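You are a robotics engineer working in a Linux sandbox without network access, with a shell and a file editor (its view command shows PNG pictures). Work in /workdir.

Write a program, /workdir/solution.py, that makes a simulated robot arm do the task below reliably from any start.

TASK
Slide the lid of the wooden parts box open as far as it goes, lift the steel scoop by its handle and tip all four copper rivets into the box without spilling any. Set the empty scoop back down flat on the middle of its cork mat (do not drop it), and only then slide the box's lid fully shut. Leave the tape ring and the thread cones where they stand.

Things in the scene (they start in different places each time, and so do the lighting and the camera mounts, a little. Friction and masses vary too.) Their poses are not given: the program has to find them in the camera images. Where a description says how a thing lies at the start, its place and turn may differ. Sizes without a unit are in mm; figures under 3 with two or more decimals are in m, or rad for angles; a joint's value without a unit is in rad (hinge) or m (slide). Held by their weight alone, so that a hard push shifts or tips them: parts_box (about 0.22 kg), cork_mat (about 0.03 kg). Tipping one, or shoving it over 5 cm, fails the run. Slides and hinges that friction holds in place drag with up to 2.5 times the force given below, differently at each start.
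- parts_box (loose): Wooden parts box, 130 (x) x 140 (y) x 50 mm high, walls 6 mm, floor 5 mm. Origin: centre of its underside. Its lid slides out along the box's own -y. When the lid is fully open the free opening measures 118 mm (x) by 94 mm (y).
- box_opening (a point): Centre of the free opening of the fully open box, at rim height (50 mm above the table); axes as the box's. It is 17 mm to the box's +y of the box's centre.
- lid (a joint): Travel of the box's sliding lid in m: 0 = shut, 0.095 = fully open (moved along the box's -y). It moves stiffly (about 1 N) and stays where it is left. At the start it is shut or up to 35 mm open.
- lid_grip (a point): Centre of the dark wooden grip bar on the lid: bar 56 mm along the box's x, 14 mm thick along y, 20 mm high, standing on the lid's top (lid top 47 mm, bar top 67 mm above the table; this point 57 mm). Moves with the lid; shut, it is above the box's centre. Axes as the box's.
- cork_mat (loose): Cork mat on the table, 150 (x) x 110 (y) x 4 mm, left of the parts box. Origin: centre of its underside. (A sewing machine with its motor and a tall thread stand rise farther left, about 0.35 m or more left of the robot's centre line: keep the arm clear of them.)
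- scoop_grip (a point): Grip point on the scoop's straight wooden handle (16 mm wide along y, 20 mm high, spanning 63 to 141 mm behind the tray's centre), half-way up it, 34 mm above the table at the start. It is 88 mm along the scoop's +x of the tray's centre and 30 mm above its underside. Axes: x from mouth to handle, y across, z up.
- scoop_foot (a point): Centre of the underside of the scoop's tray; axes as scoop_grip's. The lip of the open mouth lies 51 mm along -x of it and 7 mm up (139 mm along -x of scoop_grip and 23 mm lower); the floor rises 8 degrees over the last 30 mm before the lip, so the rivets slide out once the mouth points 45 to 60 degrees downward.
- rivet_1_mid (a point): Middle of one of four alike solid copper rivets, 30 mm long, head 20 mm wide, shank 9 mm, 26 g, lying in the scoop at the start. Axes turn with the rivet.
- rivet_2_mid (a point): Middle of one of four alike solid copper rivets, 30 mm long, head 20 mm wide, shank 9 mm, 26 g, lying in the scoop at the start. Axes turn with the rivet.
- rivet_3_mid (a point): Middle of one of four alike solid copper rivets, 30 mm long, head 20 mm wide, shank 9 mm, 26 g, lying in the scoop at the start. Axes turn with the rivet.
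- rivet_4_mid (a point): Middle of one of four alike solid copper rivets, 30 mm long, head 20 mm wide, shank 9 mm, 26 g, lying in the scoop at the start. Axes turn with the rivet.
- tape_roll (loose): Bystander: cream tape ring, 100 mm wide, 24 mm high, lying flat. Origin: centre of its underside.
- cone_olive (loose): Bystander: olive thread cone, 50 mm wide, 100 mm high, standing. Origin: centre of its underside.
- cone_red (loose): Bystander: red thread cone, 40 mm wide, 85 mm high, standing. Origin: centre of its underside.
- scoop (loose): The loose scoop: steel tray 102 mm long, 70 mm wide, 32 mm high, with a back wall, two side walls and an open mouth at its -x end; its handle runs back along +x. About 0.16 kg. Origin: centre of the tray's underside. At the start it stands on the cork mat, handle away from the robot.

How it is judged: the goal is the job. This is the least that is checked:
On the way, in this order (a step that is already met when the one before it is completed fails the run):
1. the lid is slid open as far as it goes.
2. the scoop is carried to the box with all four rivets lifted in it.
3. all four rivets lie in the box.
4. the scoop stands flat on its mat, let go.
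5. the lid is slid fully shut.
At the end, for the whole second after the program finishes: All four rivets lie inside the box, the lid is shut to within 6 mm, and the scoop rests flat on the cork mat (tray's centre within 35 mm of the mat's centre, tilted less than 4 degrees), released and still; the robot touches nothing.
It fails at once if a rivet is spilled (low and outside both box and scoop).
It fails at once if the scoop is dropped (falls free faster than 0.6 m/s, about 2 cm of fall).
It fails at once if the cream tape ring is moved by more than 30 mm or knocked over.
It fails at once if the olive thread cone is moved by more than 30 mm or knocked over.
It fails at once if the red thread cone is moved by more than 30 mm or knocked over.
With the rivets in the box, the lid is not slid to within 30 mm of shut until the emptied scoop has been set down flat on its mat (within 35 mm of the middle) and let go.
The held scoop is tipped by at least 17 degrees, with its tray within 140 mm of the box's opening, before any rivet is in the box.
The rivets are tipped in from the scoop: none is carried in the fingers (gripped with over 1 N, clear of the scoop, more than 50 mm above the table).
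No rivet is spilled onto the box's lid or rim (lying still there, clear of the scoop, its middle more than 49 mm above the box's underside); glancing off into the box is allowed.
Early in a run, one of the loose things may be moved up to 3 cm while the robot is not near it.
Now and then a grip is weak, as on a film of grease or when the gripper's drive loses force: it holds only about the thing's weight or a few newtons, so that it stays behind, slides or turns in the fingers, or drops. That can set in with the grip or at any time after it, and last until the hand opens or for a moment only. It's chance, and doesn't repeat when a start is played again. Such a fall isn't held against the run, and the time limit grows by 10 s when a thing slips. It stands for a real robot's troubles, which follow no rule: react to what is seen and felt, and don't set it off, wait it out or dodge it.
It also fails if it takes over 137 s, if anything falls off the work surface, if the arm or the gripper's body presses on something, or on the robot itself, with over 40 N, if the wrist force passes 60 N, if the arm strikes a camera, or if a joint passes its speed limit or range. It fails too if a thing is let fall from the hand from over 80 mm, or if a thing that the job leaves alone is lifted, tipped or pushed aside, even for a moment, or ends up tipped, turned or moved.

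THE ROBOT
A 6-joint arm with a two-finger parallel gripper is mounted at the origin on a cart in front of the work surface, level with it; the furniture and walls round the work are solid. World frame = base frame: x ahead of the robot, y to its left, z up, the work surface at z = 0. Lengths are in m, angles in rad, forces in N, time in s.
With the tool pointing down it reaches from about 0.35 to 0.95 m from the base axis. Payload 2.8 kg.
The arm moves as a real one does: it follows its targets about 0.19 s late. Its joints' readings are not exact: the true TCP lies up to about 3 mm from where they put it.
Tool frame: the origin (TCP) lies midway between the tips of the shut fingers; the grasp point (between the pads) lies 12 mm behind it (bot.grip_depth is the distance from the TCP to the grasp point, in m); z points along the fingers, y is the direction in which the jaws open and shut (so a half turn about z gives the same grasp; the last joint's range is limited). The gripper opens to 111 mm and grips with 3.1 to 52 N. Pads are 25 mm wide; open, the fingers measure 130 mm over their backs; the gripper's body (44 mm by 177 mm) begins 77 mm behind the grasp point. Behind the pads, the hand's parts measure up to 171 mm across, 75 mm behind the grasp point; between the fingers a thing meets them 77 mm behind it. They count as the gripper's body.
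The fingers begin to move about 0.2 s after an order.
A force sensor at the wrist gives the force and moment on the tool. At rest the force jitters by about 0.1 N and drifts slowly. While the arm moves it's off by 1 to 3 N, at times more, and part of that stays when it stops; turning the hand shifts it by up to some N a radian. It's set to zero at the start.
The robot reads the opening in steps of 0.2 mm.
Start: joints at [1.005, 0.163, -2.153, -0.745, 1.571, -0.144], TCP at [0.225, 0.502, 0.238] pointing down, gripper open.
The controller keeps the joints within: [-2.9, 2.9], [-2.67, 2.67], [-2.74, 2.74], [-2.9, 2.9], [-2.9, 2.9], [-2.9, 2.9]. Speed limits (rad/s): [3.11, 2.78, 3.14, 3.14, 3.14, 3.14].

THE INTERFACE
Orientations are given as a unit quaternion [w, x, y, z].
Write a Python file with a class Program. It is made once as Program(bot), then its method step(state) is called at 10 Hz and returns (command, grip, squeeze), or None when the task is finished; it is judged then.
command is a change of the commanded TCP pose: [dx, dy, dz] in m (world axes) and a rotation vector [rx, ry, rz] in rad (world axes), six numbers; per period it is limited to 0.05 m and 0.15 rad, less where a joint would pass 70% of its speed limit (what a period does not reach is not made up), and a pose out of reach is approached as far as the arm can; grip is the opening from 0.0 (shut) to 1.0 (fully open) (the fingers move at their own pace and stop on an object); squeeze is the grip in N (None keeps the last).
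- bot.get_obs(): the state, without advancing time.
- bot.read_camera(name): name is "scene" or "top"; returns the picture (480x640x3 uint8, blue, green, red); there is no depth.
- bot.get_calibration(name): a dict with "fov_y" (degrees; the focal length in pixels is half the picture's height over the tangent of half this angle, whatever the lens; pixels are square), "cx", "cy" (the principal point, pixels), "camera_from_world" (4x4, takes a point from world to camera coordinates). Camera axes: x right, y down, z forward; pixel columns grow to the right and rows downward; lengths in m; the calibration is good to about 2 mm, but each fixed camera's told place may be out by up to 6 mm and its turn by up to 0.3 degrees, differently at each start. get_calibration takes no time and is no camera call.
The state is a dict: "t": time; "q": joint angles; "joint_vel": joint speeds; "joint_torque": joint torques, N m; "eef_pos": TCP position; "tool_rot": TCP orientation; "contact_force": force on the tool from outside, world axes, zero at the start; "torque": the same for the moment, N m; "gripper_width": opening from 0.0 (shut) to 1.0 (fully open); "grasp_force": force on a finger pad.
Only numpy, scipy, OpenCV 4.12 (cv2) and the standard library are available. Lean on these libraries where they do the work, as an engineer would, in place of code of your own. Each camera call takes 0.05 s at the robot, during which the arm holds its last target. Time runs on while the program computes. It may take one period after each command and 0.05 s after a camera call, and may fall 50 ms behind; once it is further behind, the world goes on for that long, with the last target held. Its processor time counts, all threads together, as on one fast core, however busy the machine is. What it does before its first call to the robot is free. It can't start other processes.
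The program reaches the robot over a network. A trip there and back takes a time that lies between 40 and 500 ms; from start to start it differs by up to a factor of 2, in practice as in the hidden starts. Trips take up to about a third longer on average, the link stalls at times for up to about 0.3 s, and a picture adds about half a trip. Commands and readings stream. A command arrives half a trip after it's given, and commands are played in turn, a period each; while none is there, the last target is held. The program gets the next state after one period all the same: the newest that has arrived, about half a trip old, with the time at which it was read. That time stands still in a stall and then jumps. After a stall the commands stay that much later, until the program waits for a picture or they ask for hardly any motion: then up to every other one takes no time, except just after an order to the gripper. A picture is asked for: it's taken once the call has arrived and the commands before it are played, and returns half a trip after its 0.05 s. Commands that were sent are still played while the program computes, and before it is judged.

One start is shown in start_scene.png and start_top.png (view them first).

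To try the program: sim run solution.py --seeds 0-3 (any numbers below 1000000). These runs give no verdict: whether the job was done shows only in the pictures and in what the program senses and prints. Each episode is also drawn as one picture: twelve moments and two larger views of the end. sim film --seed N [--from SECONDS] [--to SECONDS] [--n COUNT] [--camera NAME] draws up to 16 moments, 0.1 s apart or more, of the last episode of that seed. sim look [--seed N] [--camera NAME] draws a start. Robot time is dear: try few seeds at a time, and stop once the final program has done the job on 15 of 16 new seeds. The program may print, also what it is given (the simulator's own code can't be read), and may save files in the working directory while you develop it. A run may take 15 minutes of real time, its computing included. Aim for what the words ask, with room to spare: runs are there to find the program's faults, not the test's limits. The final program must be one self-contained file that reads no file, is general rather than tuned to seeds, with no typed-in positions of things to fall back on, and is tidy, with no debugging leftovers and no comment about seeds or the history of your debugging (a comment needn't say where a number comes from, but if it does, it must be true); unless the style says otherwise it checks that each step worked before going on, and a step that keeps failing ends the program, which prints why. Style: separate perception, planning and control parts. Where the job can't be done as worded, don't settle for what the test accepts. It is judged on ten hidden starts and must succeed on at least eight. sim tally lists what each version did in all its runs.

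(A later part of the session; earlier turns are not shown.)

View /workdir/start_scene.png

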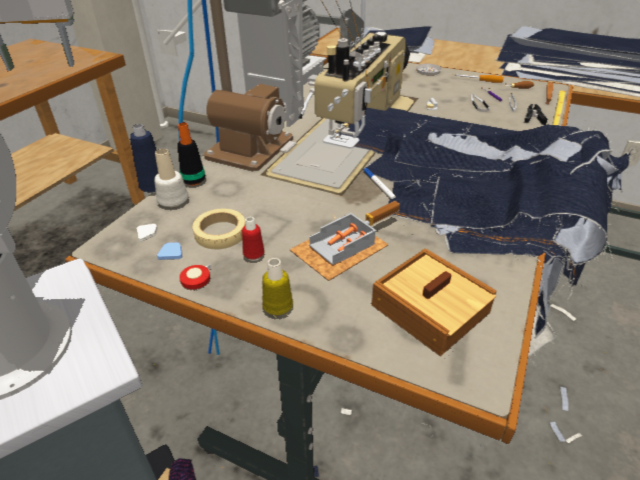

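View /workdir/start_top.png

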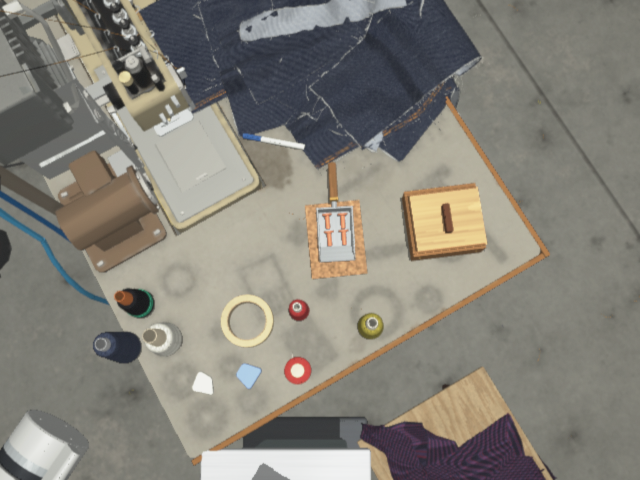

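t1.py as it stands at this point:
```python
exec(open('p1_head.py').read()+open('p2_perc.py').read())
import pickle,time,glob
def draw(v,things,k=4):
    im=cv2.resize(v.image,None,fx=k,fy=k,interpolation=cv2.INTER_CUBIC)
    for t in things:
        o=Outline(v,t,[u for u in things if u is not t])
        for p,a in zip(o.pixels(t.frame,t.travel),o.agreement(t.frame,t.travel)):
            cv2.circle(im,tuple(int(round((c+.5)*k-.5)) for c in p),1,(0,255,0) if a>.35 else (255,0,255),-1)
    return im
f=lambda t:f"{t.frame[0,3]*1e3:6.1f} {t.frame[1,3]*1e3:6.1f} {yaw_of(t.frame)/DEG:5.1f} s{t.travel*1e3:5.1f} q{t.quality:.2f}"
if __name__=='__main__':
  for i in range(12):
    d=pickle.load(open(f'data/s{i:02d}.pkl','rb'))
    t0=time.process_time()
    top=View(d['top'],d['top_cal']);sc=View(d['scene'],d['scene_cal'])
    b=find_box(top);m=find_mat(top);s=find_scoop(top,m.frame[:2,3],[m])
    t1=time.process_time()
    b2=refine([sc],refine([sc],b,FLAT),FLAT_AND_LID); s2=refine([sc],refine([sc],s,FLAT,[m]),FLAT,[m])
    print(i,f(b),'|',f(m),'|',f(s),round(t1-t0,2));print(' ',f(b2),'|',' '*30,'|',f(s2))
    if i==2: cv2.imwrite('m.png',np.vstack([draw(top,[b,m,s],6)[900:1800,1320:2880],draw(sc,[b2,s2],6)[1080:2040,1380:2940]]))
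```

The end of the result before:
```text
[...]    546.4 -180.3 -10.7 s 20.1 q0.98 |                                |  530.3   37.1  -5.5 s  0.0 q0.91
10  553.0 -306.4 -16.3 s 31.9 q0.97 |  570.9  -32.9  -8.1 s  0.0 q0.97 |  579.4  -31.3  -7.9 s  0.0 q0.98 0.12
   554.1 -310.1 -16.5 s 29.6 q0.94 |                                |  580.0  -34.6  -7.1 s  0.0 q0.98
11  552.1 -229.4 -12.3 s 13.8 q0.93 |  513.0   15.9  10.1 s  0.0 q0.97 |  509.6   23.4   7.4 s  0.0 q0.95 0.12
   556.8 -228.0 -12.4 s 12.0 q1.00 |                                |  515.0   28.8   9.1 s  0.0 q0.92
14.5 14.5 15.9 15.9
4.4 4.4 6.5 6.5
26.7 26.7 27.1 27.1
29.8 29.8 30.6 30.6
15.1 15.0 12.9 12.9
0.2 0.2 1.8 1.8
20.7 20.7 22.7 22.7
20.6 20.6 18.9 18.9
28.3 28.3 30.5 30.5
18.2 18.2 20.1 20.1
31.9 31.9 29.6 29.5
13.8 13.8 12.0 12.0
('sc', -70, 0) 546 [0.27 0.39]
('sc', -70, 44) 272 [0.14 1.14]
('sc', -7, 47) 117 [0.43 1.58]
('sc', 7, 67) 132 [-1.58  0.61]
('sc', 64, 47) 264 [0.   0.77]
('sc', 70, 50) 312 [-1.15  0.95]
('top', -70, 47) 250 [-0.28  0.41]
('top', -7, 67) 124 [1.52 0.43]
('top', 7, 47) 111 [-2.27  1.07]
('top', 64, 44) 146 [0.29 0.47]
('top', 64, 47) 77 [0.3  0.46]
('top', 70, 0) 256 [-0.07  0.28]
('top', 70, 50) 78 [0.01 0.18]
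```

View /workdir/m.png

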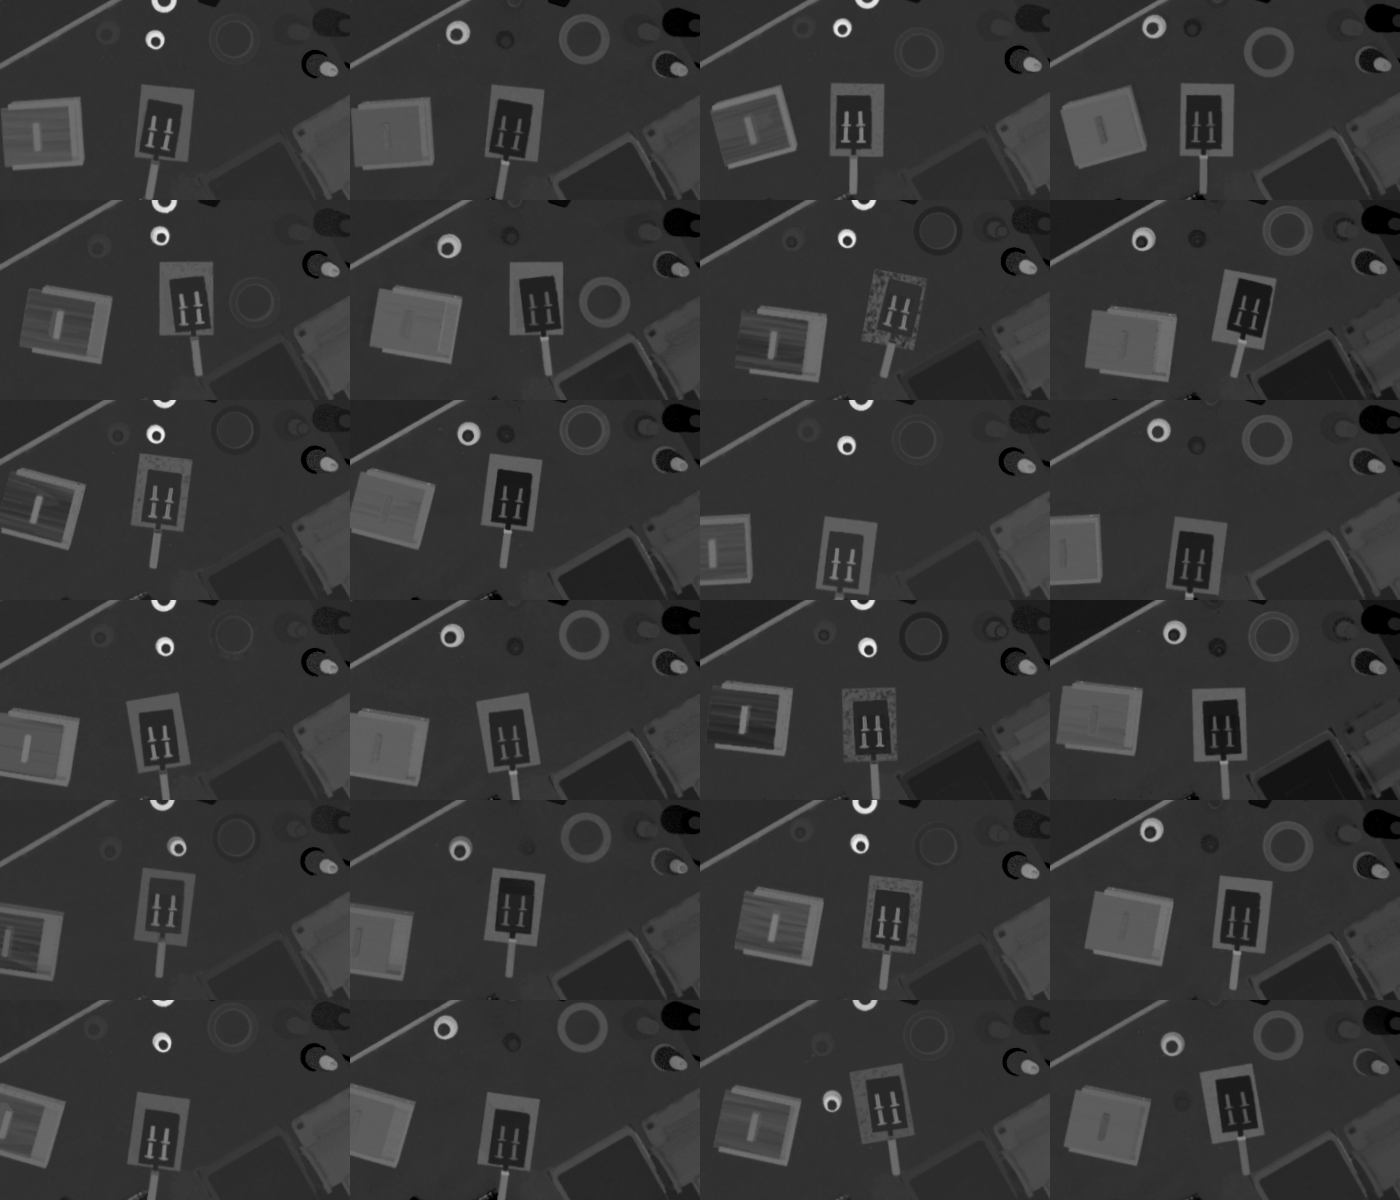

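```bash
cd /workdir; cat > exp1.py <<'E'
exec(open('/workdir/p1_head.py').read()+open('/workdir/p2_perc.py').read())
import pickle,time
from scipy.spatial.transform import Slerp
DOWN=pose(roll=np.pi)
class Program:
    def __init__(s,bot):
        s.bot=bot;s.g=s.run();s.grip=.5;s.sq=30;s.log=[];s.pics=[];s.ph=''
    def step(s,st):
        s.st=st
        s.meas=np.eye(4);s.meas[:3,:3]=Rotation.from_quat(st['tool_rot'],scalar_first=True).as_matrix();s.meas[:3,3]=st['eef_pos']
        if not s.log:s.cmd=s.meas.copy()
        t=next(s.g,None)
        if t is None:
            pickle.dump((s.log,s.pics),open('/workdir/data/exp.pkl','wb'));return None
        c=np.r_[t[:3,3]-s.cmd[:3,3],Rotation.from_matrix(t[:3,:3]@s.cmd[:3,:3].T).as_rotvec()]
        s.cmd=t;s.log.append((s.ph,dict(st),t.copy()))
        return c,s.grip,s.sq
    def hold(s,n):
        for _ in range(n):yield s.cmd
    def path(s,f,T):
        n=int(T*10)
        for i in range(1,n+1):yield f((1-np.cos(np.pi*i/n))/2)
    def move(s,b,T):
        a=s.cmd.copy();rv=Rotation.from_matrix(b[:3,:3]@a[:3,:3].T).as_rotvec()
        def f(u):
            m=np.eye(4);m[:3,:3]=Rotation.from_rotvec(u*rv).as_matrix()@a[:3,:3];m[:3,3]=a[:3,3]+u*(b[:3,3]-a[:3,3]);return m
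        yield from s.path(f,T)
    def view(s,n):
        im=s.bot.read_camera(n);c=s.bot.get_calibration(n);s.pics.append((s.ph,n,im,c,s.cmd.copy()));return View(im,c)
    def run(s):
        f=lambda t:f"{t.frame[0,3]*1e3:6.1f} {t.frame[1,3]*1e3:6.1f} {yaw_of(t.frame)/DEG:5.1f} s{t.travel*1e3:5.1f} q{t.quality:.2f}"
        park=pose((.38,.2,.2),.3)@DOWN
        s.ph='park';yield from s.move(park,1.8);yield from s.hold(3)
        box=find_box(s.view('top'));b2=refine([s.view('scene')],box,FLAT_AND_LID);print(f(box),f(b2))
        bias=(b2.frame[:3,3]-box.frame[:3,3])/2
        B=shifted(box.frame,bias)
        bar=lambda tr,z:B@pose((0,-tr,z))@DOWN
        s.ph='hover';yield from s.move(bar(box.travel,.13),2);yield from s.hold(3);s.view('top');s.view('scene')
        s.ph='down';yield from s.move(bar(box.travel,.052),1.2);yield from s.hold(3)
        s.ph='grip';s.grip=0;yield from s.hold(14);b2=find_lid(s.view('scene'),b2);print(f(b2))
        s.ph='press'
        for i in range(3):
            yield shifted(s.cmd,(0,0,-.0004));yield from s.hold(7)
        yield shifted(s.cmd,(0,0,.0012));yield from s.hold(7)
        s.ph='pull';yield from s.move(bar(.099,.052),2.5);yield from s.hold(6);b2=find_lid(s.view('scene'),b2);print(f(b2))
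        s.ph='rel';s.grip=.45;yield from s.hold(9);held=s.meas[:3,3].copy()
        yield from s.move(bar(.099,.14),.8)
        s.ph='park';yield from s.move(park,2);yield from s.hold(3)
        top=s.view('top');box=find_box(top);mat=find_mat(top);sc=find_scoop(top,mat.frame[:2,3],[mat]);print(f(box),f(mat),f(sc))
        e=held-transform(box.frame,(0,-box.travel,0))-bias;print(bias,e)
        bias=bias+box.frame[:3,1]*(e@box.frame[:3,1]);B=shifted(box.frame,bias);S=shifted(sc.frame,bias)
        H=pose((.085,0,.030-.0115))@DOWN
        s.ph='hover2';yield from s.move(shifted(S@H,(0,0,.1)),1.8);yield from s.hold(3);s.view('top');s.view('scene')
        s.ph='down2';yield from s.move(S@H,1.3);yield from s.hold(3)
        s.ph='grip2';s.grip=0;s.sq=50;yield from s.hold(14);s.view('scene')
        s.ph='lift';yield from s.move(shifted(S@H,(0,0,.012)),.8);yield from s.hold(8);s.view('scene');s.view('top')
        s.ph='lift2';yield from s.move(shifted(S@H,(0,0,.062)),1);
        pour=lambda u:B@pose((.012,.017,np.interp(u*62,[0,28],[.073,.046])),0,u*62*DEG)@pose(-LIP)@H
        s.ph='carry';yield from s.move(pour(0),2.5);yield from s.hold(6);s.view('scene');s.view('top')
        s.ph='pour';yield from s.path(pour,4);yield from s.hold(10);s.view('scene');s.view('top')
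        s.ph='unpour';yield from s.path(lambda u:pour(1-u),2.2);yield from s.hold(6);s.view('scene');s.view('top')
        s.ph='back';yield from s.move(shifted(S@H,(0,0,.062)),2)
        s.ph='lower';yield from s.move(shifted(S@H,(0,0,.006)),1.2);yield from s.hold(6)
        s.ph='touch';yield from s.move(shifted(S@H,(0,0,-.001)),1.4);yield from s.hold(6);s.view('scene')
        s.ph='rel2';s.grip=.45;yield from s.hold(9);yield from s.move(shifted(S@H,(0,0,.12)),1)
        s.ph='park';yield from s.move(park,1.8);yield from s.hold(3);top=s.view('top');s.view('scene');box=find_box(top);print(f(box))
        B=shifted(box.frame,bias)
        s.ph='hover3';yield from s.move(bar(box.travel,.13),2)
        s.ph='down';yield from s.move(bar(box.travel,.052),1.2);yield from s.hold(3)
        s.ph='grip';s.grip=0;s.sq=30;yield from s.hold(14)
        s.ph='push';yield from s.move(bar(-.003,.052),2.5);yield from s.hold(6);b2=find_lid(s.view('scene'),b2);print(f(b2))
        s.ph='rel';s.grip=.45;yield from s.hold(9);yield from s.move(bar(0,.14),.8)
        s.ph='park';yield from s.move(park,2);yield from s.hold(3);print(f(find_box(s.view('top'))))
E
sim run exp1.py --seeds 2
cat > pl.py <<'E'
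import pickle,numpy as np,cv2,sys
log,pics=pickle.load(open(sys.argv[1],'rb'))[:2]
np.set_printoptions(precision=2,suppress=True,linewidth=200,floatmode='fixed')
for i,(ph,st,c) in enumerate(log):
    if i%int(sys.argv[2])==0 and (len(sys.argv)<5 or float(sys.argv[3])<st['t']<float(sys.argv[4])):print(f"{ph[:7]:7s}{st['t']:5.1f} z{st['eef_pos'][2]*1e3:6.1f} e",' '.join(f'{v:5.1f}' for v in (st['eef_pos']-c[:3,3])*1e3),'F',' '.join(f'{v:5.1f}' for v in st['contact_force']),'T',' '.join(f'{v:6.3f}' for v in st['torque']),f"w{st['gripper_width']*111:5.1f} g{st['grasp_force']:4.1f} v{abs(st['joint_vel']).max():.2f}")
E
python3 pl.py data/exp.pkl 3; ls pics | grep -v look
```

```text
seed 2: ran (71.31 s, 0.39 s of it while the program computed)
  peaks (forces smoothed over 0.04 s; joint_speed as a share of its limit): {'wrist_N': 33.8, 'joint_speed': 0.43}
  printed:
     550.2 -206.4 -10.0 s 26.6 q0.98  552.7 -203.9  -9.4 s 25.7 q0.60
     555.2 -200.5 -10.2 s 27.3 q0.81
     557.0 -189.0  -9.3 s 35.0 q0.25
     552.5 -267.1 -10.1 s 34.7 q0.97  502.4   24.7   0.4 s  0.0 q0.95  509.8   30.5   6.8 s  0.0 q0.97
    [0.00124645 0.00124562 0.        ] [-0.01312763 -0.00234469  0.05257413]
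     552.4 -267.7 -10.1 s 37.1 q0.97
     556.0 -188.9  -6.6 s 79.3 q0.34
     553.0 -266.8 -10.2 s  3.8 q0.96
seed 2 drawn, picture: /workdir/pics/film_13_2.png
1 run
park     0.0 z 237.8 e  -1.2   2.3   0.3 F   0.0   0.0   0.0 T -0.000  0.002  0.002 w111.0 g 0.0 v0.00
park     0.0 z 237.8 e -18.1  35.2   4.4 F  -0.2  -0.1   0.0 T -0.001 -0.003 -0.006 w111.0 g 0.0 v0.00
park     0.5 z 237.1 e -50.7  98.1  11.7 F  -0.0   0.4  -0.4 T  0.037  0.003 -0.007 w100.6 g 0.0 v0.07
park     0.8 z 234.1 e -75.5 147.0  18.4 F   0.3  -0.4  -0.4 T  0.020 -0.014 -0.009 w 64.1 g 0.0 v0.30
park     1.1 z 227.0 e -78.5 154.6  20.2 F  -0.4  -1.1   0.6 T  0.010  0.015 -0.005 w 55.5 g 0.0 v0.52
park     1.3 z 219.0 e -66.6 132.1  17.8 F   0.1  -1.3  -2.4 T  0.002  0.026  0.004 w 55.5 g 0.0 v0.63
park     1.6 z 210.2 e -34.9  70.3  10.2 F   0.8  -0.7  -1.2 T -0.036 -0.000 -0.003 w 55.5 g 0.0 v0.56
hover    2.0 z 204.7 e  -7.8  17.4   5.2 F   0.2   0.4   0.1 T -0.035 -0.001 -0.002 w 55.5 g 0.0 v0.27
hover    3.4 z 200.6 e -15.7  41.6   7.3 F  -0.0  -0.1   0.3 T -0.010  0.014 -0.011 w 55.5 g 0.0 v0.00
hover    3.7 z 199.5 e -42.4 110.9  18.6 F  -0.8  -1.2   0.9 T  0.032  0.026 -0.008 w 55.5 g 0.0 v0.20
hover    4.0 z 192.7 e -62.7 165.0  27.7 F   1.4   2.1  -0.3 T  0.020  0.006 -0.003 w 55.5 g 0.0 v0.53
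hover    4.3 z 176.5 e -72.9 181.6  27.4 F   0.3   1.2  -0.9 T  0.024  0.028  0.005 w 55.5 g 0.0 v0.71
hover    4.6 z 161.3 e -68.6 169.4  24.6 F  -0.7   0.1  -0.1 T  0.011  0.007 -0.023 w 55.5 g 0.0 v0.59
hover    4.9 z 147.5 e -49.9 122.3  17.1 F   1.4  -0.2  -1.8 T -0.032 -0.003  0.007 w 55.5 g 0.0 v0.48
hover    5.2 z 135.3 e -18.3  42.0   5.3 F   0.1  -1.5  -1.6 T -0.045  0.003  0.005 w 55.5 g 0.0 v0.37
down     6.5 z 130.6 e   0.2   0.3   5.8 F  -0.1  -0.2   0.2 T -0.007  0.014 -0.002 w 55.5 g 0.0 v0.00
down     6.8 z 130.6 e   0.2   0.3  29.5 F   0.2  -0.1   0.1 T -0.011  0.001 -0.000 w 55.5 g 0.0 v0.00
down     7.1 z 123.2 e   1.4  -0.4  51.7 F  -0.3   0.1   0.7 T -0.013 -0.001  0.017 w 55.5 g 0.0 v0.20
down     7.4 z  98.4 e   1.2  -0.3  45.1 F  -0.8   0.0   0.0 T -0.012 -0.009  0.020 w 55.5 g 0.0 v0.28
down     7.7 z  68.5 e   0.1   0.4  16.5 F  -0.3  -0.4  -0.5 T  0.007 -0.004  0.011 w 55.5 g 0.0 v0.21
grip     8.0 z  53.9 e  -0.1   0.4   1.9 F  -0.6  -0.0   0.2 T -0.004 -0.006  0.003 w 55.5 g 0.0 v0.05
grip     8.3 z  53.3 e   0.5   0.3   1.3 F  -0.1  -0.4   0.2 T  0.007 -0.002 -0.010 w 55.5 g 0.0 v0.00
grip     8.6 z  52.7 e   0.3   0.4   0.7 F   0.0  -0.3  -0.1 T -0.003 -0.010  0.003 w 38.2 g 0.0 v0.01
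grip     8.9 z  52.6 e   0.3   0.5   0.6 F   0.1  -0.3   0.5 T  0.012  0.030  0.015 w 13.9 g30.0 v0.00
grip     9.1 z  52.6 e   0.3   0.5   0.6 F  -0.0  -0.1   0.9 T  0.045  0.026 -0.006 w 13.9 g30.0 v0.00
press   10.1 z  52.6 e   0.3   0.5   1.0 F  -0.4  -0.1   2.2 T  0.069  0.100 -0.001 w 13.9 g30.0 v0.00
press   10.4 z  52.6 e   0.3   0.5   1.0 F  -0.1  -0.1   2.3 T  0.061  0.076  0.023 w 13.9 g30.0 v0.00
press   10.7 z  52.6 e   0.6   0.3   1.4 F  -1.4   0.4   7.5 T  0.151  0.332  0.038 w 13.9 g30.0 v0.00
press   11.0 z  52.5 e   0.6   0.3   1.3 F  -1.4   0.3   7.6 T  0.161  0.361  0.042 w 13.9 g30.0 v0.00
press   11.3 z  52.6 e   0.6   0.3   1.4 F  -1.6   0.5   7.9 T  0.178  0.356  0.042 w 13.9 g30.0 v0.00
press   11.6 z  52.6 e   0.6   0.2   1.8 F  -1.7   0.3   7.5 T  0.162  0.361  0.039 w 13.9 g30.0 v0.00
press   11.9 z  52.6 e   0.6   0.3   1.8 F  -1.3   0.5   7.7 T  0.171  0.345  0.056 w 13.9 g30.0 v0.00
press   12.1 z  52.5 e   1.0   0.0   1.7 F  -2.2   0.8  13.8 T  0.314  0.610  0.056 w 13.9 g30.0 v0.00
press   12.4 z  52.5 e   1.0   0.0   0.5 F  -2.2   1.0  13.6 T  0.324  0.585  0.062 w 13.9 g30.0 v0.00
press   12.8 z  52.6 e   1.0   0.0   0.6 F  -2.2   1.0  13.7 T  0.316  0.601  0.067 w 13.9 g30.0 v0.00
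pull    13.0 z  52.6 e   1.1   0.3   0.6 F  -2.2   0.9  13.7 T  0.324  0.603  0.072 w 13.9 g30.0 v0.00
pull    13.3 z  52.5 e   1.8   4.5   0.5 F  -2.2   0.8  13.8 T  0.310  0.586  0.070 w 13.9 g30.0 v0.00
pull    13.7 z  52.5 e   3.3  12.9   0.5 F  -1.9   1.7  13.9 T  0.450  0.557  0.022 w 13.9 g30.0 v0.01
pull    13.9 z  52.6 e   3.9  21.1   0.6 F   1.9   1.6  11.1 T  0.351 -0.268 -0.020 w 13.9 g30.0 v0.03
pull    14.3 z  52.6 e   3.4  26.1   0.6 F  -0.3   1.6   3.0 T  0.213  0.086  0.005 w 13.9 g30.0 v0.07
pull    14.6 z  52.6 e   4.8  27.1   0.6 F  -0.6   1.3   3.5 T  0.209  0.004  0.000 w 13.9 g30.0 v0.07
pull    14.8 z  52.6 e   4.5  24.6   0.6 F   0.0   1.2   2.8 T  0.187 -0.007  0.012 w 13.9 g30.0 v0.07
pull    15.1 z  52.6 e   3.7  20.2   0.6 F  -0.7   1.2   3.5 T  0.166 -0.024 -0.001 w 13.9 g30.0 v0.06
pull    15.5 z  52.5 e   2.0  10.3   0.5 F  -0.2   0.8   2.9 T  0.126 -0.028 -0.012 w 13.9 g30.0 v0.05
pull    15.7 z  52.6 e   0.8   3.7   0.6 F   0.3   0.7   2.5 T  0.162 -0.021 -0.005 w 13.9 g30.0 v0.03
pull    16.1 z  52.6 e   0.2   0.5   0.6 F  -0.1   0.9   2.1 T  0.148 -0.017 -0.010 w 13.9 g30.0 v0.00
rel     16.8 z  52.6 e   0.2   0.3   0.6 F   0.1   0.6   1.0 T  0.102 -0.007  0.007 w 13.9 g30.0 v0.00
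rel     17.2 z  52.6 e   0.1   0.3   0.6 F  -0.2   0.6   1.0 T  0.077  0.027  0.013 w 13.9 g30.0 v0.00
rel     17.4 z  52.5 e   0.1   0.3   0.5 F  -0.1   0.1   0.2 T -0.009  0.010 -0.001 w 30.1 g 0.0 v0.00
rel     17.8 z  52.6 e   0.1   0.3 -26.6 F   0.0   0.1   0.0 T -0.018  0.000 -0.016 w 50.0 g 0.0 v0.00
rel     18.1 z  51.5 e  -0.8   1.0 -75.6 F  -0.1   0.2   0.4 T -0.000  0.001 -0.009 w 50.0 g 0.0 v0.11
park    18.3 z  74.7 e  -0.2  -1.8 -65.7 F   0.6  -0.3  -0.8 T  0.026  0.030  0.000 w 50.0 g 0.0 v0.41
park    18.7 z 127.8 e  15.3 -48.0 -18.0 F   0.7  -1.2   0.3 T  0.001  0.018  0.018 w 50.0 g 0.0 v0.29
park    18.9 z 142.3 e  42.1 -136.8 -14.1 F   0.6  -0.1   0.1 T -0.034 -0.052 -0.015 w 50.0 g 0.0 v0.08
park    19.3 z 144.7 e  60.6 -202.9 -25.3 F  -0.3  -1.7  -0.1 T  0.035  0.006 -0.004 w 50.0 g 0.0 v0.41
park    19.6 z 151.2 e  78.9 -260.2 -32.5 F   1.3  -0.5  -1.3 T -0.038 -0.006 -0.009 w 50.0 g 0.0 v0.51
park    19.9 z 165.9 e  75.0 -241.0 -28.3 F  -1.5  -1.3  -0.9 T -0.002  0.013 -0.005 w 50.0 g 0.0 v0.68
park    20.2 z 182.6 e  56.5 -170.8 -17.1 F   0.9   0.2   1.0 T  0.015  0.023 -0.003 w 50.0 g 0.0 v0.82
park    20.4 z 193.5 e  26.9 -77.5  -6.5 F  -0.0   0.1   1.2 T  0.028  0.011 -0.005 w 50.0 g 0.0 v0.68
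hover2  21.4 z 201.0 e  -6.1   5.0   3.3 F  -0.0  -0.2  -0.3 T -0.004  0.026  0.003 w 50.0 g 0.0 v0.00
hover2  21.7 z 201.1 e -38.0  29.5  15.0 F  -0.1  -0.2  -0.1 T -0.003 -0.000 -0.008 w 50.0 g 0.0 v0.00
hover2  21.9 z 198.8 e -84.8  65.4  30.8 F  -0.5  -1.1   0.4 T  0.018  0.039  0.020 w 50.0 g 0.0 v0.16
hover2  22.3 z 184.8 e -101.4  77.8  36.8 F  -0.9  -0.8   0.1 T  0.007  0.006  0.004 w 50.0 g 0.0 v0.37
hover2  22.6 z 166.4 e -96.5  74.2  34.9 F   0.5  -2.2   0.0 T  0.011  0.013 -0.011 w 50.0 g 0.0 v0.46
hover2  22.9 z 146.1 e -66.0  50.6  23.0 F  -2.2  -1.3   0.7 T -0.018 -0.007  0.006 w 50.0 g 0.0 v0.41
hover2  23.2 z 130.2 e -23.6  18.3   7.7 F   1.1  -1.1   0.1 T -0.010 -0.003 -0.001 w 50.0 g 0.0 v0.28
down2   24.5 z 123.2 e   0.3   0.3   6.4 F   0.2   0.0   0.4 T -0.019 -0.018  0.009 w 50.0 g 0.0 v0.00
down2   24.7 z 123.1 e   0.2   0.4  32.8 F  -0.0  -0.0   0.4 T -0.002 -0.002 -0.005 w 50.0 g 0.0 v0.00
down2   25.1 z 115.7 e   1.3   0.3  61.0 F  -0.7   0.2  -0.6 T  0.013  0.005 -0.008 w 50.0 g 0.0 v0.20
down2   25.4 z  88.0 e   1.3   0.3  59.7 F  -1.5  -0.9  -0.5 T  0.005 -0.001 -0.004 w 50.0 g 0.0 v0.26
down2   25.7 z  61.2 e   1.2   0.3  38.7 F   0.1  -0.3   1.3 T  0.001 -0.004 -0.001 w 50.0 g 0.0 v0.30
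grip2   26.0 z  29.7 e  -2.3   0.5   7.2 F  -0.3  -0.9  -0.3 T -0.009  0.001  0.000 w 50.0 g 0.0 v0.17
grip2   26.3 z  22.9 e  -1.4   0.5   0.4 F  -0.6  -0.7  -0.1 T -0.002 -0.010 -0.012 w 50.0 g 0.0 v0.03
grip2   26.5 z  23.9 e   0.3   0.4   1.4 F  -0.4  -0.3  -0.2 T  0.014  0.008 -0.008 w 44.2 g 0.0 v0.00
grip2   26.8 z  22.9 e   0.1   0.3   0.4 F  -1.2  -1.0   0.8 T -0.169  0.126 -0.027 w 15.7 g50.0 v0.00
grip2   27.2 z  22.9 e   0.1   0.4   0.4 F  -0.9  -1.1   0.8 T -0.149  0.151  0.011 w 15.7 g50.0 v0.00
lift    27.9 z  22.9 e   0.1   0.3  -1.3 F  -1.2  -0.9   0.9 T -0.164  0.124 -0.009 w 15.7 g50.0 v0.00
lift    28.2 z  22.9 e   0.1   0.3  -7.9 F  -1.1  -1.2   0.6 T -0.151  0.109 -0.011 w 15.7 g50.0 v0.00
lift    28.5 z  23.0 e   0.1   0.3 -11.5 F  -0.7  -0.6  -0.9 T -0.096  0.086  0.008 w 15.7 g50.0 v0.01
lift    28.8 z  31.5 e   1.7   0.2  -3.0 F   0.4  -0.0  -2.0 T  0.021 -0.175 -0.009 w 15.7 g50.0 v0.08
lift    29.1 z  36.0 e   2.3   0.2   1.5 F   0.0  -0.3  -2.4 T  0.028 -0.177 -0.011 w 15.7 g50.0 v0.01
lift2   29.4 z  35.2 e   0.8   0.3  -0.5 F   0.1  -0.2  -2.3 T  0.033 -0.161  0.014 w 15.7 g50.0 v0.00
lift2   30.6 z  35.4 e   0.3   0.3 -16.4 F  -0.5  -0.2  -2.5 T  0.016 -0.183 -0.009 w 15.7 g50.0 v0.00
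lift2   31.0 z  36.4 e   0.4   0.3 -37.8 F   0.1  -0.7  -2.3 T  0.027 -0.169  0.002 w 15.7 g50.0 v0.01
lift2   31.3 z  40.5 e  -0.7   0.4 -44.0 F   0.2  -1.6  -2.5 T  0.014 -0.165  0.006 w 15.7 g50.0 v0.13
carry   31.6 z  62.1 e  -3.2  11.5 -22.4 F  -0.1  -1.3  -2.4 T  0.026 -0.178  0.009 w 15.7 g50.0 v0.21
carry   31.9 z  81.3 e -14.3  43.3  -3.2 F  -0.2  -0.2  -2.7 T  0.009 -0.170 -0.003 w 15.7 g50.0 v0.10
carry   32.2 z  83.5 e -31.6  88.4  -1.0 F  -0.1   0.3  -2.1 T  0.029 -0.165 -0.020 w 15.7 g50.0 v0.06
carry   32.5 z  86.9 e -44.2 130.7   2.4 F  -0.2   0.2  -2.4 T  0.036 -0.166 -0.016 w 15.7 g50.0 v0.14
carry   32.8 z  85.6 e -49.1 147.0   1.1 F  -0.5   1.3  -2.3 T  0.028 -0.167 -0.014 w 15.7 g50.0 v0.23
carry   33.1 z  85.3 e -51.5 154.7   0.8 F  -1.1  -0.9  -3.2 T -0.022 -0.179 -0.003 w 15.7 g50.0 v0.26
carry   33.4 z  85.1 e -41.3 124.5   0.6 F  -0.5   0.3  -2.5 T -0.011 -0.163  0.001 w 15.7 g50.0 v0.34
carry   33.7 z  84.9 e -28.7  86.0   0.4 F  -0.9  -1.3  -3.6 T -0.042 -0.178 -0.005 w 15.7 g50.0 v0.35
carry   34.0 z  84.6 e -13.4  39.2   0.1 F  -0.0   0.2  -3.4 T -0.071 -0.181  0.008 w 15.7 g50.0 v0.29
carry   34.3 z  84.8 e  -3.5  10.7   0.3 F  -0.1  -0.4  -1.4 T -0.066 -0.194 -0.008 w 15.7 g50.0 v0.16
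pour    35.6 z  85.1 e   0.3   0.3   0.1 F  -0.3  -0.3  -2.7 T -0.020 -0.171 -0.008 w 15.7 g50.0 v0.00
pour    35.8 z  85.1 e   0.8   0.2  -2.7 F  -0.3   0.0  -2.6 T -0.039 -0.175  0.004 w 15.7 g50.0 v0.00
pour    36.2 z  87.1 e   3.9  -1.1  -5.7 F  -0.2   0.4  -2.3 T -0.051 -0.208 -0.025 w 15.7 g50.0 v0.16
pour    36.5 z  85.2 e   3.5  -0.1 -14.2 F  -0.1  -0.7  -2.4 T -0.020 -0.129 -0.023 w 15.7 g50.0 v0.30
pour    36.7 z  90.2 e   6.8  -0.6 -17.1 F  -0.8  -0.1  -2.0 T -0.020 -0.051  0.004 w 15.7 g50.0 v0.43
pour    37.0 z  98.7 e  11.3  -1.6 -16.7 F   1.1   1.0  -2.8 T  0.002  0.047 -0.004 w 15.7 g50.0 v0.57
pour    37.3 z 112.4 e  17.6  -3.3 -13.5 F   0.8   0.4  -2.1 T  0.011  0.121  0.005 w 15.7 g50.0 v0.67
pour    37.6 z 119.1 e  22.6  -4.3 -20.1 F   0.4  -1.1  -0.8 T  0.049  0.313 -0.002 w 15.7 g50.0 v0.74
pour    38.0 z 132.8 e  24.0  -4.6 -17.6 F   1.2   0.9   9.6 T  0.136  0.127 -0.008 w 15.7 g50.0 v0.58
pour    38.3 z 143.5 e  26.8  -5.1 -15.6 F  -1.8  -1.1   4.2 T  0.090  0.581  0.004 w 15.7 g50.0 v0.68
pour    38.6 z 155.1 e  25.3  -4.9 -10.1 F   0.0   1.2   6.9 T  0.125  0.234  0.060 w 15.7 g50.0 v0.64
pour    38.9 z 164.5 e  21.2  -4.0  -4.6 F  -0.1   0.5   8.7 T  0.043 -0.171  0.064 w 15.7 g50.0 v0.54
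pour    39.1 z 170.5 e  14.2  -1.7  -0.7 F   3.1  -0.5  15.3 T -0.415 -1.508  0.008 w 15.7 g50.0 v0.40
pour    39.5 z 174.4 e   6.1   0.1   2.9 F   3.1  -0.5  18.1 T -0.459 -1.845  0.016 w 15.7 g50.0 v0.27
pour    39.7 z 176.8 e   1.4   1.1   5.3 F   2.6  -0.6  19.4 T -0.514 -2.155  0.016 w 15.7 g50.0 v0.14
pour    40.1 z 177.7 e  -0.5   1.4   6.3 F   1.4  -0.5  19.2 T -0.489 -2.078  0.010 w 15.7 g50.0 v0.01
pour    40.4 z 177.8 e  -0.6   1.4   6.3 F   1.4  -0.9  18.4 T -0.484 -1.948  0.009 w 15.7 g50.0 v0.00
unpour  41.6 z 177.8 e  -6.6   2.5   9.1 F   1.4  -0.7  18.2 T -0.467 -1.930  0.013 w 15.7 g50.0 v0.00
unpour  41.9 z 177.8 e -22.6   5.3  18.4 F   1.4  -0.6  18.3 T -0.474 -1.935  0.017 w 15.7 g50.0 v0.00
unpour  42.2 z 171.1 e -36.9   2.2  29.3 F   2.9   1.5  16.3 T -0.060 -1.559  0.225 w 15.7 g50.0 v0.54
unpour  42.5 z 160.7 e -40.8   1.9  42.2 F  -0.7   0.8   7.5 T  0.293  0.003  0.117 w 15.7 g50.0 v0.94
unpour  42.8 z 138.2 e -32.9   0.4  34.3 F  -0.1  -0.6   3.8 T -0.188  0.449 -0.009 w 15.7 g50.0 v1.27
unpour  43.1 z 113.3 e -20.3  -1.6  21.9 F  -0.7  -0.6   0.1 T  0.064  0.341 -0.011 w 15.7 g50.0 v1.33
unpour  43.4 z 100.0 e -10.9  -3.2  15.1 F   1.3   1.0  -1.7 T  0.024  0.149 -0.006 w 15.7 g50.0 v1.07
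unpour  43.7 z  89.0 e  -6.1  -4.0   4.5 F  -0.5   0.7  -1.1 T  0.005  0.008 -0.013 w 15.7 g50.0 v0.73
unpour  44.0 z  86.5 e  -3.2  -4.7   2.0 F  -0.2  -1.2  -1.5 T -0.034 -0.082  0.015 w 15.7 g50.0 v0.25
back    45.3 z  85.3 e   2.9  -7.4   0.8 F  -0.5  -0.3  -1.3 T -0.027 -0.091 -0.009 w 15.7 g50.0 v0.00
back    45.5 z  85.2 e  16.0 -46.1   0.7 F  -0.2  -0.1  -1.4 T -0.013 -0.100 -0.000 w 15.7 g50.0 v0.00
back    45.9 z  80.5 e  34.3 -101.4  -4.0 F  -0.2  -0.4  -1.8 T -0.052 -0.108 -0.008 w 15.7 g50.0 v0.15
back    46.2 z  84.4 e  47.5 -139.5  -0.1 F   1.3  -0.4  -0.1 T -0.050 -0.111 -0.004 w 15.7 g50.0 v0.37
back    46.5 z  84.4 e  51.7 -151.1  -0.1 F   0.3  -3.6  -1.2 T -0.018 -0.099 -0.003 w 15.7 g50.0 v0.44
back    46.8 z  84.9 e  43.8 -127.0   0.4 F  -2.6   0.0  -1.2 T  0.000 -0.090 -0.010 w 15.7 g50.0 v0.39
back    47.1 z  85.1 e  25.0 -71.4   0.6 F   0.3  -0.2  -1.4 T  0.034 -0.091 -0.009 w 15.7 g50.0 v0.31
lower   47.4 z  85.1 e   9.0 -24.5   8.8 F  -0.9  -0.9  -3.5 T  0.046 -0.077  0.005 w 15.7 g50.0 v0.21
lower   47.7 z  85.0 e   1.0  -1.5  28.5 F  -0.3  -0.0  -1.3 T  0.030 -0.071  0.003 w 15.7 g50.0 v0.03
lower   48.0 z  82.5 e   2.4  -0.1  45.8 F  -0.0  -0.6  -1.7 T -0.006 -0.091  0.005 w 15.7 g50.0 v0.15
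lower   48.3 z  59.2 e   0.1   0.3  30.7 F  -0.6  -0.4  -0.6 T -0.013 -0.085  0.004 w 15.7 g50.0 v0.20
lower   48.6 z  38.4 e  -1.5   0.5   9.9 F   0.6  -0.4  -1.6 T -0.000 -0.098  0.004 w 15.7 g50.0 v0.15
lower   48.9 z  28.4 e  -2.5   0.6  -0.1 F  -0.6  -0.2  -1.7 T  0.007 -0.095 -0.002 w 15.7 g50.0 v0.03
touch   49.2 z  29.5 e   0.1   0.4   1.8 F  -0.3   0.1  -1.4 T  0.000 -0.101  0.011 w 15.7 g50.0 v0.00
touch   49.5 z  29.1 e   0.2   0.4   3.4 F  -0.3  -0.3  -2.1 T  0.003 -0.094 -0.000 w 15.7 g50.0 v0.01
touch   49.8 z  28.5 e   0.2   0.2   5.0 F   0.0   0.1  -1.5 T  0.000 -0.102  0.002 w 15.7 g50.0 v0.01
touch   50.0 z  26.6 e  -0.1   0.2   4.8 F   0.0  -0.7  -2.0 T  0.011 -0.103 -0.015 w 15.7 g50.0 v0.02
touch   50.4 z  24.4 e   0.3   0.2   2.9 F  -0.3   0.0  -0.9 T -0.006 -0.090  0.007 w 15.7 g50.0 v0.02
touch   50.7 z  22.5 e  -0.1   0.2   1.0 F  -0.1  -0.6  -1.7 T  0.008 -0.098 -0.001 w 15.7 g50.0 v0.01
rel2    51.0 z  22.4 e   0.7   0.2   0.9 F  -0.1  -0.1  -1.5 T  0.010 -0.100 -0.005 w 15.7 g50.0 v0.00
rel2    51.8 z  22.4 e   0.6   0.4   0.9 F  -0.0   0.5  -1.6 T  0.012 -0.095 -0.022 w 15.7 g50.0 v0.01
rel2    52.1 z  22.4 e   0.7   0.4   0.9 F   0.3   0.1  -0.0 T -0.004  0.004 -0.006 w 27.2 g 0.0 v0.00
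rel2    52.4 z  22.4 e   0.7   0.4  -2.0 F  -0.1   0.2   0.2 T -0.006  0.024  0.015 w 49.7 g 0.0 v0.00
rel2    52.7 z  22.4 e   0.7   0.4 -40.9 F   0.0  -0.2   0.1 T -0.003  0.006 -0.003 w 50.0 g 0.0 v0.00
rel2    53.0 z  23.9 e   0.7   0.4 -93.6 F   0.9  -0.2  -1.0 T -0.008  0.014  0.002 w 50.0 g 0.0 v0.19
rel2    53.3 z  61.4 e   2.1   0.3 -81.1 F  -2.1  -0.7  -0.1 T  0.001  0.006 -0.009 w 50.0 g 0.0 v0.47
park    53.6 z 114.6 e  12.6 -10.3 -31.8 F  -1.5   1.0  -1.4 T -0.007  0.038 -0.008 w 50.0 g 0.0 v0.42
park    53.9 z 140.8 e  52.6 -40.2 -16.1 F   0.5  -0.7   0.2 T -0.027 -0.013  0.001 w 50.0 g 0.0 v0.08
park    54.2 z 146.2 e  93.4 -69.7 -25.0 F  -0.1  -0.8  -0.6 T -0.009 -0.006 -0.008 w 50.0 g 0.0 v0.26
park    54.5 z 157.3 e 104.9 -79.1 -28.3 F  -1.5   0.6  -1.0 T -0.001 -0.002 -0.016 w 50.0 g 0.0 v0.37
park    54.8 z 172.6 e  94.3 -69.8 -23.5 F  -0.3   1.0  -1.6 T  0.005  0.015 -0.009 w 50.0 g 0.0 v0.41
park    55.1 z 188.3 e  56.9 -40.3 -11.7 F  -0.5  -2.0  -0.1 T  0.006  0.034 -0.002 w 50.0 g 0.0 v0.37
park    55.4 z 198.1 e  18.1 -11.6  -1.9 F   0.2  -0.6  -0.2 T  0.019  0.033 -0.007 w 50.0 g 0.0 v0.22
hover3  56.9 z 200.6 e  -8.9  28.1   4.4 F   0.2  -0.1   0.1 T  0.008  0.003 -0.004 w 50.0 g 0.0 v0.00
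hover3  57.2 z 200.1 e -34.5 104.7  14.6 F  -0.2  -0.1  -0.4 T  0.032  0.011  0.005 w 50.0 g 0.0 v0.07
hover3  57.5 z 197.1 e -62.9 189.9  26.6 F   0.5   0.9   0.4 T  0.031  0.000 -0.008 w 50.0 g 0.0 v0.41
hover3  57.8 z 188.9 e -72.8 226.7  34.7 F  -1.4  -1.6   1.6 T  0.034 -0.002 -0.007 w 50.0 g 0.0 v0.77
hover3  58.0 z 174.7 e -83.9 249.4  34.4 F   0.1  -1.0   0.5 T -0.011 -0.002  0.007 w 50.0 g 0.0 v0.81
hover3  58.4 z 154.9 e -59.2 174.4  23.2 F  -0.4   1.0   0.8 T  0.016  0.025  0.001 w 50.0 g 0.0 v0.49
down    58.7 z 146.3 e -31.7  98.0  17.6 F   1.3   1.7   1.1 T -0.024 -0.011 -0.002 w 50.0 g 0.0 v0.56
down    59.0 z 134.7 e  -8.0  22.3  24.2 F   0.3  -1.4  -0.9 T -0.037  0.001  0.002 w 50.0 g 0.0 v0.31
down    59.3 z 130.2 e  -0.8   2.5  49.3 F  -0.8  -0.4   0.4 T -0.036  0.000 -0.006 w 50.0 g 0.0 v0.07
down    59.6 z 115.5 e   0.7   0.4  58.2 F   0.1  -0.9   0.8 T -0.012 -0.005 -0.001 w 50.0 g 0.0 v0.22
down    59.9 z  87.3 e   1.6  -0.7  35.3 F  -0.2  -0.4  -0.1 T -0.005  0.006 -0.009 w 50.0 g 0.0 v0.26
grip    60.2 z  59.7 e   0.2   0.3   7.7 F   0.1  -0.2   0.6 T  0.000  0.015 -0.006 w 50.0 g 0.0 v0.14
grip    60.5 z  53.2 e   0.3   0.2   1.2 F  -0.2  -0.0   0.1 T  0.009 -0.006 -0.003 w 50.0 g 0.0 v0.02
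grip    60.8 z  53.4 e   0.5   0.1   1.4 F  -0.1  -0.1   0.0 T -0.021  0.010 -0.016 w 47.3 g 0.0 v0.00
grip    61.1 z  52.4 e   0.2   0.3   0.4 F  -0.2  -0.6   0.3 T -0.082 -0.004 -0.034 w 13.9 g30.0 v0.01
grip    61.4 z  52.4 e   0.2   0.3   0.4 F  -0.1   0.1   0.2 T  0.010 -0.037 -0.010 w 13.9 g30.0 v0.00
push    61.7 z  52.4 e   0.1  -0.3   0.4 F  -0.0   0.1   0.1 T  0.021 -0.054 -0.042 w 13.9 g30.0 v0.00
push    62.0 z  52.4 e  -0.5  -3.5   0.4 F  -0.2   0.0   0.3 T  0.013 -0.043 -0.021 w 13.9 g30.0 v0.00
push    62.3 z  52.4 e  -1.6  -8.8   0.4 F   0.4  -0.8   2.5 T -0.151 -0.120 -0.029 w 13.9 g30.0 v0.01
push    62.6 z  52.3 e  -3.2 -15.3   0.3 F   0.9  -1.5   7.9 T -0.305 -0.234  0.016 w 13.9 g30.0 v0.02
push    62.9 z  52.2 e  -4.2 -20.2   0.2 F  -4.0  -1.1  20.6 T -0.196  0.922  0.093 w 13.9 g30.0 v0.03
push    63.2 z  52.1 e  -3.4 -20.9   0.1 F  -6.8  -1.3  33.2 T -0.105  1.439  0.143 w 13.9 g30.0 v0.04
push    63.5 z  52.1 e  -3.0 -18.9   0.1 F  -5.5  -2.2  31.2 T -0.178  1.206  0.148 w 13.9 g30.0 v0.04
push    63.8 z  52.2 e  -2.2 -14.8   0.2 F  -6.5  -1.2  31.2 T -0.129  1.400  0.145 w 13.9 g30.0 v0.03
push    64.1 z  52.1 e  -1.4  -9.9   0.1 F  -7.5  -1.3  32.0 T -0.099  1.556  0.144 w 13.9 g30.0 v0.02
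push    64.4 z  52.1 e  -0.7  -6.6   0.1 F  -7.2  -0.9  31.9 T -0.093  1.513  0.124 w 13.9 g30.0 v0.01
rel     64.7 z  52.1 e  -0.6  -5.7   0.1 F  -7.1  -0.8  32.1 T -0.101  1.537  0.118 w 13.9 g30.0 v0.00
rel     65.5 z  52.1 e  -0.6  -5.7   0.1 F  -7.0  -1.2  32.3 T -0.085  1.536  0.119 w 13.9 g30.0 v0.00
rel     65.8 z  50.6 e  -2.3  -4.2  -1.4 F  -0.7  -0.1  -0.9 T  0.001  0.039 -0.017 w 23.2 g 0.0 v0.02
rel     66.2 z  50.4 e  -0.9   0.2  -4.9 F   0.3   0.0  -0.2 T -0.003  0.010  0.002 w 49.7 g 0.0 v0.02
rel     66.4 z  52.3 e   0.1   2.0 -43.7 F  -0.3  -0.3  -0.2 T  0.004  0.009  0.002 w 50.0 g 0.0 v0.00
rel     66.7 z  58.1 e  -0.3   3.8 -78.5 F   0.2  -0.2  -0.6 T  0.001 -0.002  0.008 w 50.0 g 0.0 v0.21
park    67.0 z  99.9 e   2.3  -6.5 -41.6 F   0.5  -0.4  -0.4 T  0.035 -0.000  0.009 w 50.0 g 0.0 v0.43
park    67.3 z 136.7 e  24.8 -64.9 -12.1 F   0.3  -0.1  -0.0 T -0.010  0.006  0.017 w 50.0 g 0.0 v0.13
park    67.6 z 140.7 e  52.1 -146.2 -20.0 F  -0.7  -1.4  -0.2 T -0.027  0.005  0.009 w 50.0 g 0.0 v0.32
park    67.9 z 148.0 e  73.5 -202.3 -26.7 F   2.2   2.1  -1.2 T -0.045 -0.006 -0.008 w 50.0 g 0.0 v0.49
park    68.2 z 161.9 e  73.7 -199.9 -25.7 F   4.2  -0.6   1.9 T -0.015 -0.007 -0.006 w 50.0 g 0.0 v0.58
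park    68.5 z 178.1 e  65.5 -168.9 -18.7 F   0.2  -1.1  -0.8 T  0.017  0.017 -0.009 w 50.0 g 0.0 v0.74
park    68.8 z 191.3 e  37.7 -92.7  -8.7 F   0.5   2.9   0.8 T  0.037  0.013 -0.019 w 50.0 g 0.0 v0.70
park    69.1 z 195.9 e   7.4 -25.8  -4.1 F   0.2   1.3   0.0 T  0.029  0.067 -0.016 w 50.0 g 0.0 v0.39
film_13_2.png
```

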